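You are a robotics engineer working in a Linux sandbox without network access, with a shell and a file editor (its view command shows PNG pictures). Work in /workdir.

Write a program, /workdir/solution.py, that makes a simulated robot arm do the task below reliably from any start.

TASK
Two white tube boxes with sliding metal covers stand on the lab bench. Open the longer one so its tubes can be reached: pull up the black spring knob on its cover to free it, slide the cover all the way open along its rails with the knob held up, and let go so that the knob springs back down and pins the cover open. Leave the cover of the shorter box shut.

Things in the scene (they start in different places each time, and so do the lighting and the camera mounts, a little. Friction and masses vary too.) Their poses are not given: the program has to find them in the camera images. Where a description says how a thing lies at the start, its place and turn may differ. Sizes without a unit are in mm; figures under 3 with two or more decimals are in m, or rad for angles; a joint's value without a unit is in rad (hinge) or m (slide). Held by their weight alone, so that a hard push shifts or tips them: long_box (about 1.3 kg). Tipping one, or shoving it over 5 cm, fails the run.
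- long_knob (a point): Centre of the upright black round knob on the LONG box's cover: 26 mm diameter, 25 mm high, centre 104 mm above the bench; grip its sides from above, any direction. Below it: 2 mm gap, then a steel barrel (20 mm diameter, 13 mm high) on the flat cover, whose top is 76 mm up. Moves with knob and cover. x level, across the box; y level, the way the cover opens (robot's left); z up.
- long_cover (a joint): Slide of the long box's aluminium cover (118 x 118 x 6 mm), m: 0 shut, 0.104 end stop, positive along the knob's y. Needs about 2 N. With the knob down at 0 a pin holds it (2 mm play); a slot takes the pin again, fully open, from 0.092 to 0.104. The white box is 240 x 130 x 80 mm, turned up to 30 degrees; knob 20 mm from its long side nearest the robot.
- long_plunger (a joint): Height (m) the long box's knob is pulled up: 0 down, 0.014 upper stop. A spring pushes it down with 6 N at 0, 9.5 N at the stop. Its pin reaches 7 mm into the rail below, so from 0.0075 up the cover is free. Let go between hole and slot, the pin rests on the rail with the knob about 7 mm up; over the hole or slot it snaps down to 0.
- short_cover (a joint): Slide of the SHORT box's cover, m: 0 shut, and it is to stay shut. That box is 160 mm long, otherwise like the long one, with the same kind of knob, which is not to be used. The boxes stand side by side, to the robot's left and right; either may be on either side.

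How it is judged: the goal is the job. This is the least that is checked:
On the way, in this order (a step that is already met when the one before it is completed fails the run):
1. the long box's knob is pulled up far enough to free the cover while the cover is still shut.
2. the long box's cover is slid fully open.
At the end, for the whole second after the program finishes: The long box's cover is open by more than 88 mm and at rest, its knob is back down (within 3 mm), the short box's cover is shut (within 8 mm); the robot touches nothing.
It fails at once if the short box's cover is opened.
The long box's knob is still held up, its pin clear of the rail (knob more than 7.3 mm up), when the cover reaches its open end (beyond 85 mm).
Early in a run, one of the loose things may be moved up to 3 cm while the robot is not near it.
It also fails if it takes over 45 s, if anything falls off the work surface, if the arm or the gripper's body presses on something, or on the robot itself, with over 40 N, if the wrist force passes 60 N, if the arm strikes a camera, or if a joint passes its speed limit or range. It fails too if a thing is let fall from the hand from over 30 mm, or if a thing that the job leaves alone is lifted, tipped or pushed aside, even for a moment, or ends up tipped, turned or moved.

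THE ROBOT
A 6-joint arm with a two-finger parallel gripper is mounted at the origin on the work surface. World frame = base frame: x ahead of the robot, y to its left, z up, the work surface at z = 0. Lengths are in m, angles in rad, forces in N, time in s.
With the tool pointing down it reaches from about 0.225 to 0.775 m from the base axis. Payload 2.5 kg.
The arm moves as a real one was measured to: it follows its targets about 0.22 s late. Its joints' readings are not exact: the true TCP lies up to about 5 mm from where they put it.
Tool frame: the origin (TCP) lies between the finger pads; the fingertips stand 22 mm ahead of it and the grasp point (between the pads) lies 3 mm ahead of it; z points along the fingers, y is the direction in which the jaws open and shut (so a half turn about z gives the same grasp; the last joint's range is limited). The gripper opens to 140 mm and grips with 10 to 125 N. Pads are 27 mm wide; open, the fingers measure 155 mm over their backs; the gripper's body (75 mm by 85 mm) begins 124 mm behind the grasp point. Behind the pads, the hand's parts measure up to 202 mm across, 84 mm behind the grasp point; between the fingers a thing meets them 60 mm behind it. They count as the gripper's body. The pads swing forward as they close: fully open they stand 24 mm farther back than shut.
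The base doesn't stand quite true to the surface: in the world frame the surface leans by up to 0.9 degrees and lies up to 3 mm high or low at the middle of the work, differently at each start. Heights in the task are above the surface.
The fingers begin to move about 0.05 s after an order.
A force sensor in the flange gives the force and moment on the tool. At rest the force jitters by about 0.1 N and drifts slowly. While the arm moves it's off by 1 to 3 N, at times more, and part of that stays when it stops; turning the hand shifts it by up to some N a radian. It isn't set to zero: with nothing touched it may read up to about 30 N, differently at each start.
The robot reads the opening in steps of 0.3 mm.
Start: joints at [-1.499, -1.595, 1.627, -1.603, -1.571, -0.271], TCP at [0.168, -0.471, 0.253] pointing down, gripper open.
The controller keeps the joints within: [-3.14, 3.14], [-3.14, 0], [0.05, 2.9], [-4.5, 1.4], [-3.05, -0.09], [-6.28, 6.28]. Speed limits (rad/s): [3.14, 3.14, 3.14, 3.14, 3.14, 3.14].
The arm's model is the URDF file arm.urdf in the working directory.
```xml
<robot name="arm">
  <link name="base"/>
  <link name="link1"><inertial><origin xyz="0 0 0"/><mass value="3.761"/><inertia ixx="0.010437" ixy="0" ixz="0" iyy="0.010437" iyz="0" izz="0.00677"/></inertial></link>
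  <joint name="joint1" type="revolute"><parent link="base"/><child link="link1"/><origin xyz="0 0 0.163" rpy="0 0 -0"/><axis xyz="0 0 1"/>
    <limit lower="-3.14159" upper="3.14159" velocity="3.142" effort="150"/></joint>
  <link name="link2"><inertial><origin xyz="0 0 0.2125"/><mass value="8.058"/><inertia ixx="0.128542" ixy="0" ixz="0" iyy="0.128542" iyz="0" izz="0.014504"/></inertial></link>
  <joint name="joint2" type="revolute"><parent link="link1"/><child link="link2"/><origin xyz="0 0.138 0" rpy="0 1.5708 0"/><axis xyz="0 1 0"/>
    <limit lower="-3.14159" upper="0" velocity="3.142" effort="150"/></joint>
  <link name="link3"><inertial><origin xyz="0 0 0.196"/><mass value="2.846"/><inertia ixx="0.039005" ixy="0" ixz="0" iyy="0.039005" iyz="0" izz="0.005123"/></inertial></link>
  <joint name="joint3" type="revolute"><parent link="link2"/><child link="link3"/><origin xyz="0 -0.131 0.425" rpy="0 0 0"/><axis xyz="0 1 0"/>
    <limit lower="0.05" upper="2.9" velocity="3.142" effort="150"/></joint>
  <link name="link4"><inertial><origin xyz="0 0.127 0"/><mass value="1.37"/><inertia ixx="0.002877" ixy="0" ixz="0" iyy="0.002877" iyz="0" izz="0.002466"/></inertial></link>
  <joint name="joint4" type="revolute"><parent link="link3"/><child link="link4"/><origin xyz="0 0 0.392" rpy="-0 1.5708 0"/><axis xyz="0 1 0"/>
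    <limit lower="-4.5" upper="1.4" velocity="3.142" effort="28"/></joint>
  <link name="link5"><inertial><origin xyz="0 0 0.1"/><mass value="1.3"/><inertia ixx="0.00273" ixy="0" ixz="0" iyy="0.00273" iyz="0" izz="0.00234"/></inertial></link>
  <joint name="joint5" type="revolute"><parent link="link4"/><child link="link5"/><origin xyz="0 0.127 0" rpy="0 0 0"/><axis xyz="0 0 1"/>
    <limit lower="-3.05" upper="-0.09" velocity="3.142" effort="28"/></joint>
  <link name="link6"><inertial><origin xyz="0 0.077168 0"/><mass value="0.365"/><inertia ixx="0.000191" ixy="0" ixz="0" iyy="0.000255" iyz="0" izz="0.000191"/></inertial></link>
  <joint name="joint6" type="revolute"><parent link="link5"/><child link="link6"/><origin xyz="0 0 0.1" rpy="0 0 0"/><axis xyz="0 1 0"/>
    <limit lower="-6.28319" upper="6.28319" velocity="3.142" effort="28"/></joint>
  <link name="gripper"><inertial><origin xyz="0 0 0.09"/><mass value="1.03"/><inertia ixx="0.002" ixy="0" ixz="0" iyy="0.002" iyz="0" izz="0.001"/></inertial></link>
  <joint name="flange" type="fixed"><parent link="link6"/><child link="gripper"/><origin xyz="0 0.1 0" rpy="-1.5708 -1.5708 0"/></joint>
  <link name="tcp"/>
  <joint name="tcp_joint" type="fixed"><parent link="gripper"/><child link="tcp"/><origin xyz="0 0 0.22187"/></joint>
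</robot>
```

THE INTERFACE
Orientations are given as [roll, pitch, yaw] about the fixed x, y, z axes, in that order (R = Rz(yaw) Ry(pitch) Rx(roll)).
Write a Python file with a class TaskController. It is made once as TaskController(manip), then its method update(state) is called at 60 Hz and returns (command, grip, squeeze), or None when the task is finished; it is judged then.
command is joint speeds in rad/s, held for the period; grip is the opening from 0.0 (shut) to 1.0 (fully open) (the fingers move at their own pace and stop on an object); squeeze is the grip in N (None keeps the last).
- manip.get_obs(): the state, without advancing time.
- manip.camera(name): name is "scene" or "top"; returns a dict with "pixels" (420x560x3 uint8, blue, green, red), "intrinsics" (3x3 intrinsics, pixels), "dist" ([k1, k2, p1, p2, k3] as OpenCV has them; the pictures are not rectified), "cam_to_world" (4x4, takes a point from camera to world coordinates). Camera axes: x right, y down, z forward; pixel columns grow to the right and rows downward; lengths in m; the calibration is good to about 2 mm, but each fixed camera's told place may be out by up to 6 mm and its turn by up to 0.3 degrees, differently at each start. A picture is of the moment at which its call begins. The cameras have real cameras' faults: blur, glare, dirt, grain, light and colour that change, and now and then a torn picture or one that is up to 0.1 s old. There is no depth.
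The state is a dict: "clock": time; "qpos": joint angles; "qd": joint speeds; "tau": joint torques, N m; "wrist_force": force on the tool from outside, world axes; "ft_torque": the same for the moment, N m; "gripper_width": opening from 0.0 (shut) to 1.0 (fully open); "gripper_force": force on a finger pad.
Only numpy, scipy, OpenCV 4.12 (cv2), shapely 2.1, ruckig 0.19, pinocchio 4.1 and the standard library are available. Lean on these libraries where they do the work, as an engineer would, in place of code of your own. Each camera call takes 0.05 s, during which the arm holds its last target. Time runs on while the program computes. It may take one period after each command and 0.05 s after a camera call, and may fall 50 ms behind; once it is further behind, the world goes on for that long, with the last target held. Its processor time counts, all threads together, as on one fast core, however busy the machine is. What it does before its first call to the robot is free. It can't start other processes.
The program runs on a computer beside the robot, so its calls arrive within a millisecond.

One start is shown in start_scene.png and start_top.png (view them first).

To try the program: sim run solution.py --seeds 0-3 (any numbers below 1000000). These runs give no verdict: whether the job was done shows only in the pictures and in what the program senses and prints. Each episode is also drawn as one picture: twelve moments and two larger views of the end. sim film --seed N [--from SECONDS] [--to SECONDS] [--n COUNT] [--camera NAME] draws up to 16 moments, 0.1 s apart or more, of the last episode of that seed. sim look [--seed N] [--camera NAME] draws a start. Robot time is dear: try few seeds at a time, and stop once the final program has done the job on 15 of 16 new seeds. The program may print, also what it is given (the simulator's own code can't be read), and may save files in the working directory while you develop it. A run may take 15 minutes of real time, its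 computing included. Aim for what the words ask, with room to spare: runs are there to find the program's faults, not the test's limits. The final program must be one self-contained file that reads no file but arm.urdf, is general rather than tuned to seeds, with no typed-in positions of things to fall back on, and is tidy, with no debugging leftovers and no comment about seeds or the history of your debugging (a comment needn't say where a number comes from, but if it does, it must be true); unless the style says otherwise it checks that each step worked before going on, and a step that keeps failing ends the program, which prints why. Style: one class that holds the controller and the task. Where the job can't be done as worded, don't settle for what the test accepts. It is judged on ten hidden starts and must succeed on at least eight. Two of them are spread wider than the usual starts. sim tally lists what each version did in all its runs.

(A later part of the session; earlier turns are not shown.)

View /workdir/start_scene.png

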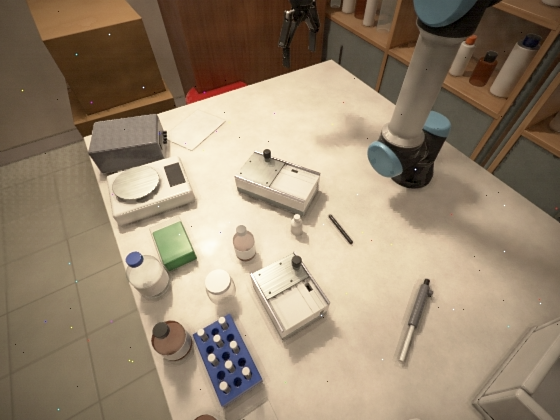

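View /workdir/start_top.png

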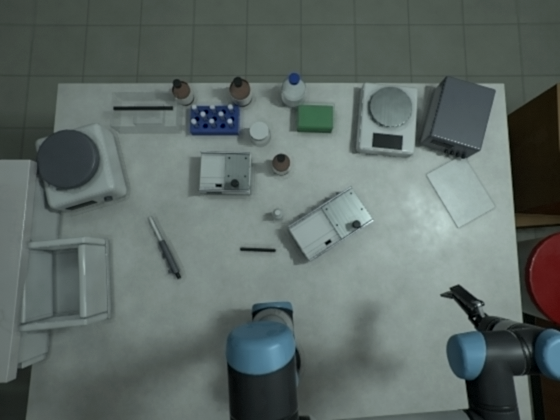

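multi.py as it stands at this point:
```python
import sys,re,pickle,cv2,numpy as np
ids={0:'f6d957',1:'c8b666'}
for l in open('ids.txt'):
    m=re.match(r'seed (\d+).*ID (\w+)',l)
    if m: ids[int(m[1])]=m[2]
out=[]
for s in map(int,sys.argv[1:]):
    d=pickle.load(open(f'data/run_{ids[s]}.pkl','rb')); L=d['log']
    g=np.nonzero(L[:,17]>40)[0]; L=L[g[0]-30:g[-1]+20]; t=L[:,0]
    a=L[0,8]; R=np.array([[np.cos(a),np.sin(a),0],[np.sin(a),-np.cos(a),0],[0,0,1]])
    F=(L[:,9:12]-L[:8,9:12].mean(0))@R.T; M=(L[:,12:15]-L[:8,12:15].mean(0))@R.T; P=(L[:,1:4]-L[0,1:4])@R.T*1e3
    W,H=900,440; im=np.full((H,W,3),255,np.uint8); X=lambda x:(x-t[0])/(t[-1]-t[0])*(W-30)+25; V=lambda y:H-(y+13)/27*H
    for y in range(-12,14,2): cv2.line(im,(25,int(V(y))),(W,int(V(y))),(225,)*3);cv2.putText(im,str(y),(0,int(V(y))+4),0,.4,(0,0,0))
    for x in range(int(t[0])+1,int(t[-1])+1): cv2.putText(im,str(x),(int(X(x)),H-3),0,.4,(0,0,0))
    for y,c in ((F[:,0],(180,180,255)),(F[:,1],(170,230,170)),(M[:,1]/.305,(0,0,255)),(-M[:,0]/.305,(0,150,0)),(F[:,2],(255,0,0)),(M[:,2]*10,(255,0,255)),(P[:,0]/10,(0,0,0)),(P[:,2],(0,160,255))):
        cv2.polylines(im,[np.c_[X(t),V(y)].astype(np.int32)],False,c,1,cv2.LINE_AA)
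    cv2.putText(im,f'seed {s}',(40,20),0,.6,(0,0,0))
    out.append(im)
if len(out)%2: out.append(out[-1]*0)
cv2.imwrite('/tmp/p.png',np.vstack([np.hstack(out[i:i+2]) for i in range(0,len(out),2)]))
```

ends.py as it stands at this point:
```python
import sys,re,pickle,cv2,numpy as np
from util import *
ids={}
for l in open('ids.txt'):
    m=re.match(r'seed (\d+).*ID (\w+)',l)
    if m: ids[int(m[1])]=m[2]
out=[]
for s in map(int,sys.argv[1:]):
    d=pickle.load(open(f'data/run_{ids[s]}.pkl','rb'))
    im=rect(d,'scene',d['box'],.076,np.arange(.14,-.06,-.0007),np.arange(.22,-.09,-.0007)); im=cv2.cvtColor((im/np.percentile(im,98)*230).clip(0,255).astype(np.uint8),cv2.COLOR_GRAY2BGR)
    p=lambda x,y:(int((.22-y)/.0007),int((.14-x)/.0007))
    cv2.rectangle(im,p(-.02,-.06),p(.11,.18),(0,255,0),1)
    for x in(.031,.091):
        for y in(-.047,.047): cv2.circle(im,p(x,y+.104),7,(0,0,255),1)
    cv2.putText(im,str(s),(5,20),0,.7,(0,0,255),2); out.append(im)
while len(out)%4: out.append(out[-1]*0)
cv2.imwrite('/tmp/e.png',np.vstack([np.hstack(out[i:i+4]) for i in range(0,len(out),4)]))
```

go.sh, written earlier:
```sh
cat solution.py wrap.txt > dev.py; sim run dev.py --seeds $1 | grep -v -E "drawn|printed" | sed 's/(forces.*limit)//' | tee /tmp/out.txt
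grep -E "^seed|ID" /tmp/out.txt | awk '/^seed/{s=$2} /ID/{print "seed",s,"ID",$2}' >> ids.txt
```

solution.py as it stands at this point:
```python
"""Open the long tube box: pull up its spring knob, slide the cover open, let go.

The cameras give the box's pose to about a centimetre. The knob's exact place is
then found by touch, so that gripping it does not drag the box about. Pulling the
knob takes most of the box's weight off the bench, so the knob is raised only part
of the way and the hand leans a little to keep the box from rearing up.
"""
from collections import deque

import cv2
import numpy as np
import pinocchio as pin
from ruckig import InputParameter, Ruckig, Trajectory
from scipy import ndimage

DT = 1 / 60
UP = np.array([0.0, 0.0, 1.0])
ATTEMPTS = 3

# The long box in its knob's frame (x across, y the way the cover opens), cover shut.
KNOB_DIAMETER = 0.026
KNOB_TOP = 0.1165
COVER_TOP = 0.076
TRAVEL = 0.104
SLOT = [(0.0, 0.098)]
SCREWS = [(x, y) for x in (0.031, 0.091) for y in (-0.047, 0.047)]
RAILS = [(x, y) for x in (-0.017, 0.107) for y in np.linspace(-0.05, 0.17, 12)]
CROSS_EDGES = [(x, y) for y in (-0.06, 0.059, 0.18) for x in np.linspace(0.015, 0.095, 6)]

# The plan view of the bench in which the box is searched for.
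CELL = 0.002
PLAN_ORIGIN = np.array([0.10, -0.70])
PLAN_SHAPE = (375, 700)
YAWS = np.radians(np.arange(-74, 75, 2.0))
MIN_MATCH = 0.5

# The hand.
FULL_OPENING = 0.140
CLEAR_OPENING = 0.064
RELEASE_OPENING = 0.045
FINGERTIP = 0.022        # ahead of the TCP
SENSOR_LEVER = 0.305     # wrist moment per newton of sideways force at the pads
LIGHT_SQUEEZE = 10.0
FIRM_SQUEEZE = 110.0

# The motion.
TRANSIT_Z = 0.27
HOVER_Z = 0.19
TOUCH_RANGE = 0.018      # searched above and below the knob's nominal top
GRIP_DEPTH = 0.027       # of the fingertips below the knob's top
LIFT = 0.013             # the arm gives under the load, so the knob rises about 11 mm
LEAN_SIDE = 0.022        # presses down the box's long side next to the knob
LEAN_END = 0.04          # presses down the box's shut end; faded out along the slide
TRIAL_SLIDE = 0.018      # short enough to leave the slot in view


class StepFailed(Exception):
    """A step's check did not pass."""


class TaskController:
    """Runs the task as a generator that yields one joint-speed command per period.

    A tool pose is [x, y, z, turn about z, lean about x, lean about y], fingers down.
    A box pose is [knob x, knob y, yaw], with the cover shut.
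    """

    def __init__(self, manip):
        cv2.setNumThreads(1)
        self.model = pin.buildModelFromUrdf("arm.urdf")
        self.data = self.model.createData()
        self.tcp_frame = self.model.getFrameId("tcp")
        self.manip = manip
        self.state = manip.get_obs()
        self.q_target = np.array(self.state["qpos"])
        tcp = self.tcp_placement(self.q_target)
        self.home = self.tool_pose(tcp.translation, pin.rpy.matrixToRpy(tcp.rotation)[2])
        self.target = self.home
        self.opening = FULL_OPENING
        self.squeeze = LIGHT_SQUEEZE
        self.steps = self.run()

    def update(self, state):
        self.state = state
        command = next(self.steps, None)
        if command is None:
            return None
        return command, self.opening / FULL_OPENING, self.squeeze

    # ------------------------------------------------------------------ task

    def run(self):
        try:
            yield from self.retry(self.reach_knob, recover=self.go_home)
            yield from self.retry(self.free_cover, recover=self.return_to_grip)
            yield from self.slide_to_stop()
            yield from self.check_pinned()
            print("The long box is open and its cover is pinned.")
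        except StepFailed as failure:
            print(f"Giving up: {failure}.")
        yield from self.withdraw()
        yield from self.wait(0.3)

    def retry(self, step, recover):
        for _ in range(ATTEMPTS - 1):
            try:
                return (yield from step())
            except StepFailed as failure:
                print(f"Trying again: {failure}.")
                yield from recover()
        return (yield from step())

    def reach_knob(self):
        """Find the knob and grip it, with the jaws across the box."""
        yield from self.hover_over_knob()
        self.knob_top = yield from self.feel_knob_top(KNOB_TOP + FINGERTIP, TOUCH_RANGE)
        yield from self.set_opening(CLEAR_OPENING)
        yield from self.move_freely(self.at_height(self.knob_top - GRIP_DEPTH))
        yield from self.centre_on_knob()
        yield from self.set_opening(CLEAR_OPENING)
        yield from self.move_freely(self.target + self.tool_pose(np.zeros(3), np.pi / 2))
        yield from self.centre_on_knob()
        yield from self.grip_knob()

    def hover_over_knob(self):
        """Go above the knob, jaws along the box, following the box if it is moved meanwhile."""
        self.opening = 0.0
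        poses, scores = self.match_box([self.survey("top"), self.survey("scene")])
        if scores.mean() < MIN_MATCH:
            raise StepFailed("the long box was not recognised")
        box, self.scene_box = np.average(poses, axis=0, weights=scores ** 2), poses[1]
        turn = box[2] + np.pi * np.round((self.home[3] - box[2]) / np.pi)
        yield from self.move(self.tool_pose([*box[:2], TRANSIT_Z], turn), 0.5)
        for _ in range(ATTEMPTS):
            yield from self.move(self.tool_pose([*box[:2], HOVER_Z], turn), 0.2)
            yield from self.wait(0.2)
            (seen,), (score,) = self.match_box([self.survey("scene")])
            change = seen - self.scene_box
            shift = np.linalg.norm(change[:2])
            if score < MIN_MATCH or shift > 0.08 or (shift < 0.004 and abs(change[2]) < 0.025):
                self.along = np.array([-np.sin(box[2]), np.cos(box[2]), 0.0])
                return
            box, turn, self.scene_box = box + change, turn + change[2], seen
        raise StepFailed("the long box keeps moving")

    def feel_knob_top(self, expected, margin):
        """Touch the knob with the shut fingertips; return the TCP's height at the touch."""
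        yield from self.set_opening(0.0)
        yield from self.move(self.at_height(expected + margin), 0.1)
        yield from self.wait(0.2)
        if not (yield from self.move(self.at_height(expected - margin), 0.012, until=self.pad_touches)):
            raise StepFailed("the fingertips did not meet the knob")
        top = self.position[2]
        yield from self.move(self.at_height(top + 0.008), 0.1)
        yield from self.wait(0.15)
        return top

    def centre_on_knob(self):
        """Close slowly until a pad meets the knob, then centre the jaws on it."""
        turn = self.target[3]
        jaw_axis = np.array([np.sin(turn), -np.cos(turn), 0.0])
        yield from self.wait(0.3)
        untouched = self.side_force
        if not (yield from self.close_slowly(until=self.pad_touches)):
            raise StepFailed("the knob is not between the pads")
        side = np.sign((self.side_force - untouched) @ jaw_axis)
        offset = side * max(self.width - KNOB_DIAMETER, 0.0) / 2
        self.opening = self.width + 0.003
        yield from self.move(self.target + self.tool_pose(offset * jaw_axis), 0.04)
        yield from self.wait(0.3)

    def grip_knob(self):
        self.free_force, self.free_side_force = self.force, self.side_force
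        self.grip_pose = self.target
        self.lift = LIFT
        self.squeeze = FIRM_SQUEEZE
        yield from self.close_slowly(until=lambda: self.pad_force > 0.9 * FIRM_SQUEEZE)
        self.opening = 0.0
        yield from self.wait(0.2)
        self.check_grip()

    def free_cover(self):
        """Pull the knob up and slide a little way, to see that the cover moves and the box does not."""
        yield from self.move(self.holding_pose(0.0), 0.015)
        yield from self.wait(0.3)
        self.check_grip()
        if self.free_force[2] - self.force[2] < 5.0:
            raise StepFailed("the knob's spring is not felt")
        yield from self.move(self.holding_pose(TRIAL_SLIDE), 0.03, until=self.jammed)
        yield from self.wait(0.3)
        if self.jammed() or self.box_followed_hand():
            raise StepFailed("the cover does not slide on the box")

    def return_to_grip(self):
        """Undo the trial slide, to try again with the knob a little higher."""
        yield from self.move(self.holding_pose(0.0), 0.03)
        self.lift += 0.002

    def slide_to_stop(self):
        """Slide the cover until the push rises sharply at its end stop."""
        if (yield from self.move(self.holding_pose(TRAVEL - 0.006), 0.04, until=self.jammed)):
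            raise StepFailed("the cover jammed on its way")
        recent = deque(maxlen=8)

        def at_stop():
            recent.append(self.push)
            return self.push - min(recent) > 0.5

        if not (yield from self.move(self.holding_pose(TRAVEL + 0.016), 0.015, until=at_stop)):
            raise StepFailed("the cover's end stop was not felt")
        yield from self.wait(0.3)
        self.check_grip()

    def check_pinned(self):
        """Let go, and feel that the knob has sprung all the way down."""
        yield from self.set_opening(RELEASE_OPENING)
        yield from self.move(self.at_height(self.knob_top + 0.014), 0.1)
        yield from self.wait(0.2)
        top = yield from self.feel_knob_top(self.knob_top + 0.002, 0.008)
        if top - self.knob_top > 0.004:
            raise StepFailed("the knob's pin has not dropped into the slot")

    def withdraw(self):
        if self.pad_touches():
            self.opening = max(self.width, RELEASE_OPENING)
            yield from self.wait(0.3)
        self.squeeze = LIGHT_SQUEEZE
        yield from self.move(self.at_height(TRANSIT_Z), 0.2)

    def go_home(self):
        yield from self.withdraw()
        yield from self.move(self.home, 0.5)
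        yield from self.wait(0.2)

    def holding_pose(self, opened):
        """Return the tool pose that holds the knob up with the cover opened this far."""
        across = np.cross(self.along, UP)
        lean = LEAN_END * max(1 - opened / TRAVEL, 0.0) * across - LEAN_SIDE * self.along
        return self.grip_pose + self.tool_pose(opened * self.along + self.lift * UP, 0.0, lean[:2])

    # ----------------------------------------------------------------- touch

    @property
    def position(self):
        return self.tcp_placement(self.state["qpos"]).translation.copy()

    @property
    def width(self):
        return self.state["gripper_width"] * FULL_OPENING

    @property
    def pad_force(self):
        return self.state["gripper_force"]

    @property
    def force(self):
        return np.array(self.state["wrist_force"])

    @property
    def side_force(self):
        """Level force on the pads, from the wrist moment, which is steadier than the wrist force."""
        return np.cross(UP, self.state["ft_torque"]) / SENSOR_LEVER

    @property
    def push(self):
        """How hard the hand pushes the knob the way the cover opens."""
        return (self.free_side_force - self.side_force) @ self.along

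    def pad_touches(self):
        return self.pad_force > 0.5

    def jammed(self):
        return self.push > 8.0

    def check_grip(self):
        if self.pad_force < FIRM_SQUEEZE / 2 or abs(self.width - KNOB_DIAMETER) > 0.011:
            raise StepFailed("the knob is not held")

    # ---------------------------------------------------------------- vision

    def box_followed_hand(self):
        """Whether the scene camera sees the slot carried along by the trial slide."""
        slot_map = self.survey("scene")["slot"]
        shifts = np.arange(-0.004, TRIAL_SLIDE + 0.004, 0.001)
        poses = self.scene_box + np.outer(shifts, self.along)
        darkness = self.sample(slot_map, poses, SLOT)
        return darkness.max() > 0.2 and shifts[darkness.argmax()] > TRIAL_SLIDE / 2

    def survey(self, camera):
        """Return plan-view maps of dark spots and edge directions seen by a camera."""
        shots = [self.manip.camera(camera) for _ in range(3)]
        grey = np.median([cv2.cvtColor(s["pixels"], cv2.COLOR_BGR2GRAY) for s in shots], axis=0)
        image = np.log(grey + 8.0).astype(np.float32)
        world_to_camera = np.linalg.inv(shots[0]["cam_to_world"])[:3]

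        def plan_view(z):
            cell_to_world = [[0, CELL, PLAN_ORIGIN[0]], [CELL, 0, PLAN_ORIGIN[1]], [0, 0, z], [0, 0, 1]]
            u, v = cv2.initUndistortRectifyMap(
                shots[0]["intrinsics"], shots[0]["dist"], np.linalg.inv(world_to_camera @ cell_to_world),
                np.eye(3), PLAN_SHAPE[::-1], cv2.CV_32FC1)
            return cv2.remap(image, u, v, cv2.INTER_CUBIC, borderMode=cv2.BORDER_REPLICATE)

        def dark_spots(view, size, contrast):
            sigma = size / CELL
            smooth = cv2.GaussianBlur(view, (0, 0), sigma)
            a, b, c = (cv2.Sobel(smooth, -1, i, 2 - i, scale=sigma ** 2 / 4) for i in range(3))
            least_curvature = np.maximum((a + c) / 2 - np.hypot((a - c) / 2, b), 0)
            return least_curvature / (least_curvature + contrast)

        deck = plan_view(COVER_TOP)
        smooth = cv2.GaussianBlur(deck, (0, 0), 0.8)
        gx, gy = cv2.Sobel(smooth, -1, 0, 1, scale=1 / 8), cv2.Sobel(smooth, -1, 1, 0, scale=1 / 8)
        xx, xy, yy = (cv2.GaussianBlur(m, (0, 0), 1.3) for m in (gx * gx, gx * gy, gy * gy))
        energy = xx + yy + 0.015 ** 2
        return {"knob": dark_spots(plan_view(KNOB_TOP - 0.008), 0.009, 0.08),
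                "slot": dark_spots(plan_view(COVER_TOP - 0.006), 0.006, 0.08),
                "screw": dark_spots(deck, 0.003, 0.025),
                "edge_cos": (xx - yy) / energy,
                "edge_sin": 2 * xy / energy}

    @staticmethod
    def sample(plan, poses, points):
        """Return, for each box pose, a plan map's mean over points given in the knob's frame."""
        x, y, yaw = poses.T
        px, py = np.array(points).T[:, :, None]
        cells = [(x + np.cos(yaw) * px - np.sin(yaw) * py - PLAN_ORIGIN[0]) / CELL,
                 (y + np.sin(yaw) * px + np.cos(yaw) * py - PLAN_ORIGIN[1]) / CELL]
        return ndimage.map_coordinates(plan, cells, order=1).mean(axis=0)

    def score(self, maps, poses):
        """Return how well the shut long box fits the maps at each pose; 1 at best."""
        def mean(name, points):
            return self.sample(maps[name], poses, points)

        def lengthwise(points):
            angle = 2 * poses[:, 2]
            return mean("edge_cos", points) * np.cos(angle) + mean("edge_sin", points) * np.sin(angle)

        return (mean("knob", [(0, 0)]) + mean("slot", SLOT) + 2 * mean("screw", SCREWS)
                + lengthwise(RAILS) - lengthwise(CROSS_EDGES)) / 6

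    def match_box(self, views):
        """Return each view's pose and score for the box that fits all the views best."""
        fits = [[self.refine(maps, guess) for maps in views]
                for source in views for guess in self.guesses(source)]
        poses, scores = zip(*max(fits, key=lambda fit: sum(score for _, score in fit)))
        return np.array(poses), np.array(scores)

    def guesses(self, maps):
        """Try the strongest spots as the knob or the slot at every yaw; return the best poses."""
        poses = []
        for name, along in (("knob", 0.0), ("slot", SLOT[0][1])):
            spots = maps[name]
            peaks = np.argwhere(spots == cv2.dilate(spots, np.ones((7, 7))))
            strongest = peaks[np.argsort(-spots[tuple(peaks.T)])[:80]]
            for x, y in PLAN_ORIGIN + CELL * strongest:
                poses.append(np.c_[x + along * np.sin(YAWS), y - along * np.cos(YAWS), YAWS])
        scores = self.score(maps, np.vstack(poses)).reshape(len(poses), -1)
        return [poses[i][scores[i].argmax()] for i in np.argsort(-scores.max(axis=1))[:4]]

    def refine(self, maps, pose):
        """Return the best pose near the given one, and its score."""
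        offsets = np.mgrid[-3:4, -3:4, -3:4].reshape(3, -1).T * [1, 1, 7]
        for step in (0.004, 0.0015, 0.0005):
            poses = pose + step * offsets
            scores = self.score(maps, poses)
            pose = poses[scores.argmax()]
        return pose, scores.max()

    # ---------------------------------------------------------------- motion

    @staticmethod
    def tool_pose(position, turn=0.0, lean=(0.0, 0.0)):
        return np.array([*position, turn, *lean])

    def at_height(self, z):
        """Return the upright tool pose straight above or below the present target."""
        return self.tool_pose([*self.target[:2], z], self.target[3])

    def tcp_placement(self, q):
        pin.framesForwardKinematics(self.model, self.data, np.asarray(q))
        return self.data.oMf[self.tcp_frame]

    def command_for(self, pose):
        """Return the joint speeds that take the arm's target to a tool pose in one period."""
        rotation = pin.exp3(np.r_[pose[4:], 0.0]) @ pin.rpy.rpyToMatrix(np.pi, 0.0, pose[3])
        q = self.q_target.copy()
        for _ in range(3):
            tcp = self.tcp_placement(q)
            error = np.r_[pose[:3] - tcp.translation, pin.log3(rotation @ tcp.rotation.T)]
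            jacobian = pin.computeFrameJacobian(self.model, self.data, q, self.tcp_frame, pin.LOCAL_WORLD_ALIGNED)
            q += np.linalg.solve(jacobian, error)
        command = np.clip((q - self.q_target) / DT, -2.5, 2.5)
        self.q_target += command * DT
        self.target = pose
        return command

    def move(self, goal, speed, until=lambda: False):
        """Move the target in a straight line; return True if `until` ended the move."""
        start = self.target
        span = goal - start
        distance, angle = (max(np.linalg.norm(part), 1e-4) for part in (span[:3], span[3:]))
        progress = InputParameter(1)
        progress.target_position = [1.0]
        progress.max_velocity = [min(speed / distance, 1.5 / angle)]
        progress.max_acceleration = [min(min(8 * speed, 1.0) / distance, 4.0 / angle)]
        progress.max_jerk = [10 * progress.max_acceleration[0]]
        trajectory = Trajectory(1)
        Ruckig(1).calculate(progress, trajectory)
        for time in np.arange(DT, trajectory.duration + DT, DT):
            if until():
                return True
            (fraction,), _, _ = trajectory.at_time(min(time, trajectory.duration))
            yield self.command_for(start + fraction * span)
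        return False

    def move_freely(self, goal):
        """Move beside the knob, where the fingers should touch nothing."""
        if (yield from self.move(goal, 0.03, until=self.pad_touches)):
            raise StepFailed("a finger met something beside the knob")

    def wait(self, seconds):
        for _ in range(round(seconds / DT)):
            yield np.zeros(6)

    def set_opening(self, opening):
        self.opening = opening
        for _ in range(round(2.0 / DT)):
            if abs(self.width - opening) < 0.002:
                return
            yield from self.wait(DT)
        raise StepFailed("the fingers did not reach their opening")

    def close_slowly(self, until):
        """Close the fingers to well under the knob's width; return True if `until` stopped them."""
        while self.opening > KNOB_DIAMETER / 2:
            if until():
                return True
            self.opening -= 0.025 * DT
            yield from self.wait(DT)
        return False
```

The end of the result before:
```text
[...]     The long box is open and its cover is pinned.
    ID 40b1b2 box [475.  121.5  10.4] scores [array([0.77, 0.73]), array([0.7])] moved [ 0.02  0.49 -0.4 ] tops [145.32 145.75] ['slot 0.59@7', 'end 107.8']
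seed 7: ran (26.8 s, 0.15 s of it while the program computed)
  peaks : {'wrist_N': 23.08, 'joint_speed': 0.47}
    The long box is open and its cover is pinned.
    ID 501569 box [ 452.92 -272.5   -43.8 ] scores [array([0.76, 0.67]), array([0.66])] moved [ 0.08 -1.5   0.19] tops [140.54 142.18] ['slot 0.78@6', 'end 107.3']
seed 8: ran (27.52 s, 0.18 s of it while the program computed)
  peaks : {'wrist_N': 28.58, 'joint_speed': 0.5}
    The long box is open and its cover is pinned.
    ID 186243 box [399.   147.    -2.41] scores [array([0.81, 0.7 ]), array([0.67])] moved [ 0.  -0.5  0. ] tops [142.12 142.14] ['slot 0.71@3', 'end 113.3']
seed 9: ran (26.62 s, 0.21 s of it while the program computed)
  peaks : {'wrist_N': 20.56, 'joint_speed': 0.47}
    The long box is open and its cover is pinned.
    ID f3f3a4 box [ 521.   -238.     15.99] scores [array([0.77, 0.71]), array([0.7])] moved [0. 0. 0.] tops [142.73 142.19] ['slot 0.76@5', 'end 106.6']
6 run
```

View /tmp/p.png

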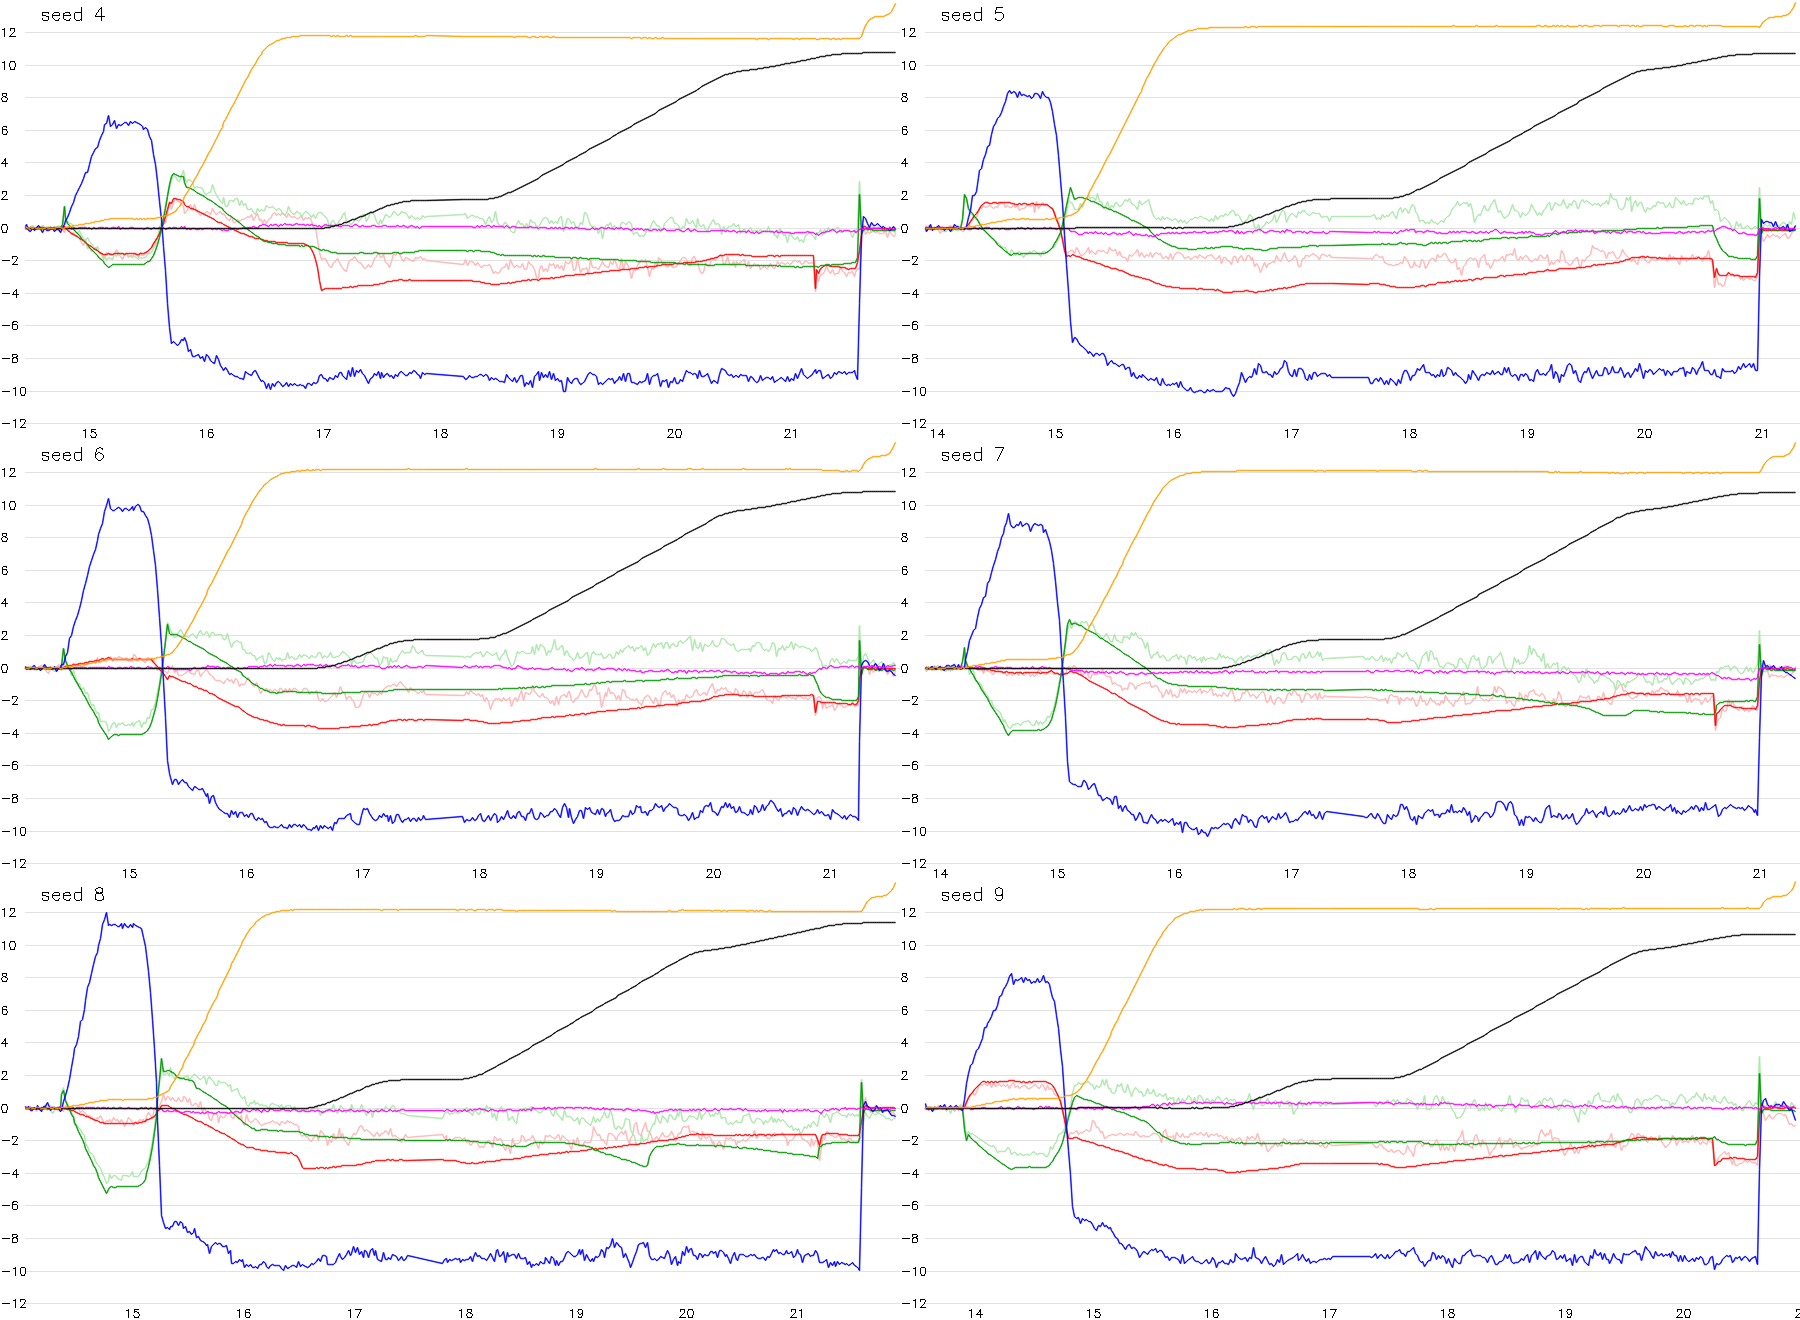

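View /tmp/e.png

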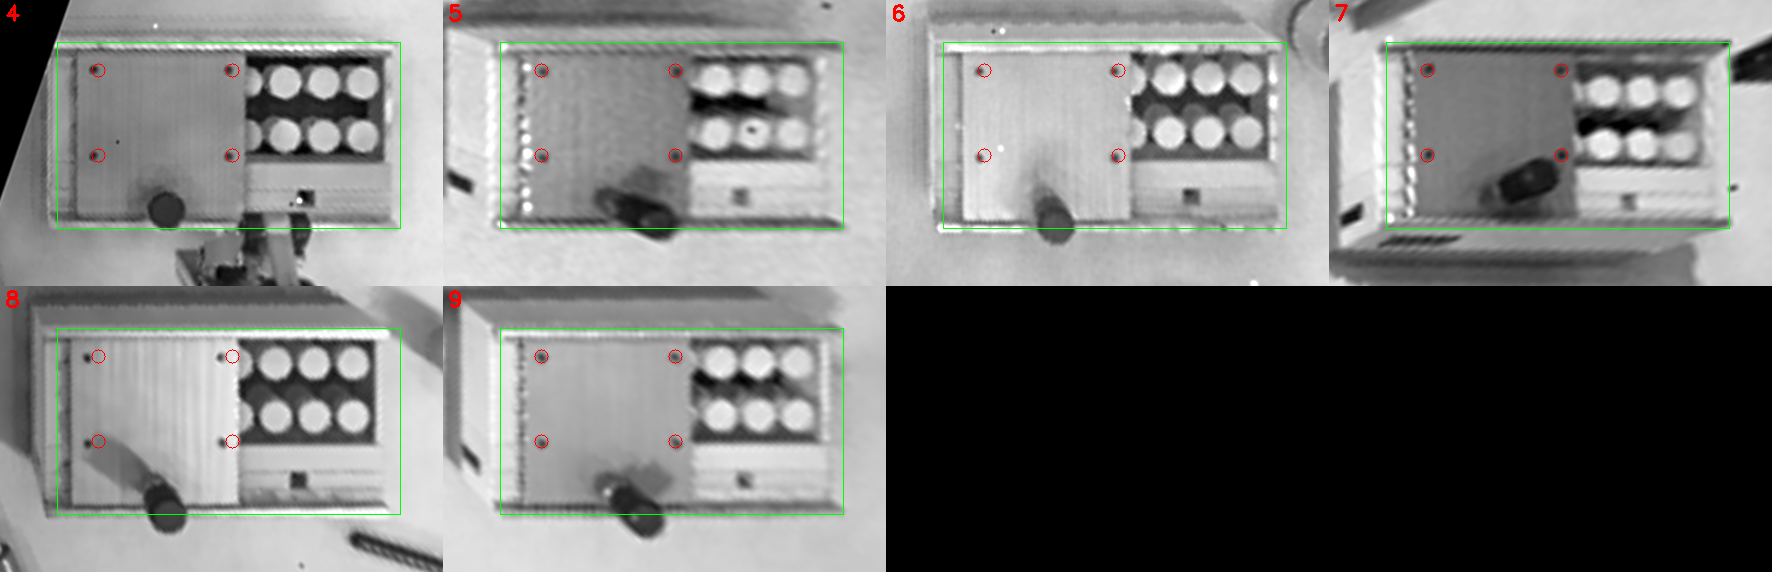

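```bash
cd /workdir; python3 - <<'E'
s=open('solution.py').read()
def rep(a,b):
    global s
    assert s.count(a)==1,a
    s=s.replace(a,b)
def between(a,b,new):
    global s
    i=s.index(a); j=s.index(b,i); s=s[:i]+new+s[j:]
rep('LIFT = 0.013             # the arm gives under the load, so the knob rises about 11 mm\n',
'''# The arm gives under the load, so the knob rises about 2 mm less than ordered. If the
# box follows the hand, a lower lift leaves more weight on the bench; a higher one is
# for a pin that has not cleared the rail.
LIFTS = (0.0125, 0.011, 0.0145)
''')
rep('TRIAL_SLIDE = 0.018      # short enough to leave the slot in view\n','''TRIAL_SLIDE = 0.018      # short enough to leave the slot in view
SLIDE_SPEED = 0.018
SIDE_GIVE = 0.0004       # m/s across the rails per newton of side load
''')
rep('ATTEMPTS = 3\n','ATTEMPTS = 3\n')
rep('''            yield from self.retry(self.reach_knob, recover=self.go_home)
            yield from self.retry(self.free_cover, recover=self.return_to_grip)
''','''            yield from self.reach_knob()
            yield from self.free_cover()
''')
between('    def retry(','    def hover_over_knob','''    def reach_knob(self):
        """Find the knob and centre the jaws on it, first along the box and then across it."""
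        for attempt in range(ATTEMPTS):
            if attempt:
                yield from self.withdraw()
                yield from self.move(self.home, 0.5)
                yield from self.wait(0.2)
            try:
                yield from self.hover_over_knob()
                self.knob_top = yield from self.feel_knob_top(KNOB_TOP + FINGERTIP, TOUCH_RANGE)
                yield from self.set_opening(CLEAR_OPENING)
                yield from self.move_freely(self.at_height(self.knob_top - GRIP_DEPTH))
                yield from self.centre_on_knob()
                yield from self.set_opening(CLEAR_OPENING)
                yield from self.move_freely(self.target + self.tool_pose(np.zeros(3), np.pi / 2))
                yield from self.centre_on_knob()
                return
            except StepFailed as failure:
                print(f"Missed the knob: {failure}.")
        raise StepFailed("the knob could not be reached")

''')
rep('''            yield from self.reach_knob()
''','''            yield from self.reach_knob()
            yield from self.grip_knob()
''')
rep("0.012, until=self.pad_touches","0.009, until=self.pad_touches")
rep("        self.lift = LIFT\n","")
rep('''                self.along = np.array([-np.sin(box[2]), np.cos(box[2]), 0.0])
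''','''                self.along = np.array([-np.sin(box[2]), np.cos(box[2]), 0.0])
                self.across = np.cross(self.along, UP)
''')
between('    def free_cover','    def check_pinned','''    def free_cover(self):
        """Pull the knob up and slide a little way, to see that the cover moves and the box does not."""
        for self.lift in LIFTS:
            self.opened = 0.0
            yield from self.move(self.holding_pose(), 0.015)
            yield from self.wait(0.3)
            self.check_grip()
            if self.free_force[2] - self.force[2] < 4.0:
                raise StepFailed("the knob's spring is not felt")
            self.held_side_force = self.side_force
            slot_before = self.locate_slot()
            jammed = yield from self.slide(TRIAL_SLIDE, until=self.jammed)
            yield from self.wait(0.3)
            slot_after = self.locate_slot()
            dragged = None not in (slot_before, slot_after) and slot_after - slot_before > TRIAL_SLIDE / 3
            if not (jammed or dragged):
                return
            print("The cover did not slide on the box; going back.")
            self.opened = 0.0
            yield from self.move(self.holding_pose(), 0.03)
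        raise StepFailed("the cover would not come free")

    def slide_to_stop(self):
        """Slide the cover until the push rises sharply at its end stop."""
        if (yield from self.slide(TRAVEL - 0.008, until=self.jammed)):
            raise StepFailed("the cover jammed on its way")
        recent = deque(maxlen=8)

        def at_stop():
            recent.append(self.push)
            return self.push - min(recent) > 0.4

        if not (yield from self.slide(TRAVEL + 0.025, until=at_stop)):
            raise StepFailed("the cover's end stop was not felt")
        yield from self.wait(0.3)
        self.check_grip()

    def slide(self, distance, until):
        """Carry the raised knob along the rails, giving way sideways; return True if `until` stopped it."""
        while self.opened < distance:
            if until():
                return True
            side_load = (self.side_force - self.held_side_force) @ self.across
            self.grip_pose = self.grip_pose + self.tool_pose(SIDE_GIVE * side_load * DT * self.across)
            self.opened += SLIDE_SPEED * DT
            yield self.command_for(self.holding_pose())
        return False

''')
between('    def go_home','    # ----------------------------------------------------------------- touch','''    def holding_pose(self):
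        """Return the tool pose that holds the knob up at the present stage of the slide."""
        lean = LEAN_END * max(1 - self.opened / TRAVEL, 0.0) * self.across - LEAN_SIDE * self.along
        return self.grip_pose + self.tool_pose(self.opened * self.along + self.lift * UP, 0.0, lean[:2])

''')
between('    def box_followed_hand','    def survey','''    def locate_slot(self):
        """Return how far along the box the scene camera sees the slot displaced; None if it is unclear."""
        shifts = np.arange(-0.004, TRIAL_SLIDE + 0.008, 0.001)
        poses = self.scene_box + np.outer(shifts, self.along)
        patch = SLOT + np.mgrid[-2:3, -4:5].reshape(2, -1).T * CELL
        brightness = self.sample(self.survey("scene")["rail"], poses, patch)
        return shifts[brightness.argmin()] if np.ptp(brightness) > 0.08 else None

''')
rep('"""Return plan-view maps of dark spots and edge directions seen by a camera."""','"""Return plan-view maps of the brightness, dark spots and edge directions seen by a camera."""')
rep("        deck = plan_view(COVER_TOP)\n","        deck, rail = plan_view(COVER_TOP), plan_view(COVER_TOP - 0.006)\n")
rep('''        return {"knob": dark''','''        return {"rail": rail,
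                "knob": dark''')
rep('dark_spots(plan_view(COVER_TOP - 0.006), 0.006','dark_spots(rail, 0.006')
open('solution.py','w').write(s)
w=open('wrap.txt').read()
i=w.index('    def box_followed_hand'); j=w.index('    def slide_to_stop')
w=w[:i]+'''    def locate_slot(s):
        r=super().locate_slot(); s.notes.append(r if r is None else round(r*1e3)); return r
'''+w[j:]
open('wrap.txt','w').write(w)
E
bash go.sh 8; 
# fault injection: first lift too low (pin catches), and first look wrong by 25 mm / 5 deg (as if the box were moved afterwards)
cat solution.py wrap.txt > inj.py; cat >> inj.py <<'E'
LIFTS=(0.007,0.0125,0.0145)
_m=TaskController.match_box
def mb(s,v):
    p,sc=_m(s,v)
    return (p+[.018,-.018,.09] if len(v)==2 else p),sc
TaskController.match_box=mb
E
sim run inj.py --seeds 5; python3 multi.py 8 5; python3 ends.py 8 5
```

View /tmp/p.png

View /tmp/e.png

```text
seed 8: ran (29.92 s, 0.13 s of it while the program computed)
  peaks : {'wrist_N': 21.45, 'joint_speed': 0.5}
    The long box is open and its cover is pinned.
    ID 186243 box [399.   147.    -2.41] scores [array([0.81, 0.7 ]), array([0.67])] moved [ 0.  -0.5  0. ] tops [142.13 142.1 ] [1, 1, 'end 108.1']
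1 run
seed 5: ran (33.77 s, 0.28 s of it while the program computed)
  peaks (forces smoothed over 0.04 s; joint_speed as a share of its limit): {'wrist_N': 16.61, 'joint_speed': 0.47}
  printed:
    The cover did not slide on the box; going back.
    The long box is open and its cover is pinned.
    ID d0a8ba box [ 380.  -323.5   -6. ] scores [array([0.78, 0.67]), array([0.66]), array([0.67])] moved [ 0.    0.   -0.01] tops [137.77 138.93] [4, 20, 6, 6, 'end 108.9']
seed 5 drawn, picture: /workdir/pics/film_36_5.png
1 run
```

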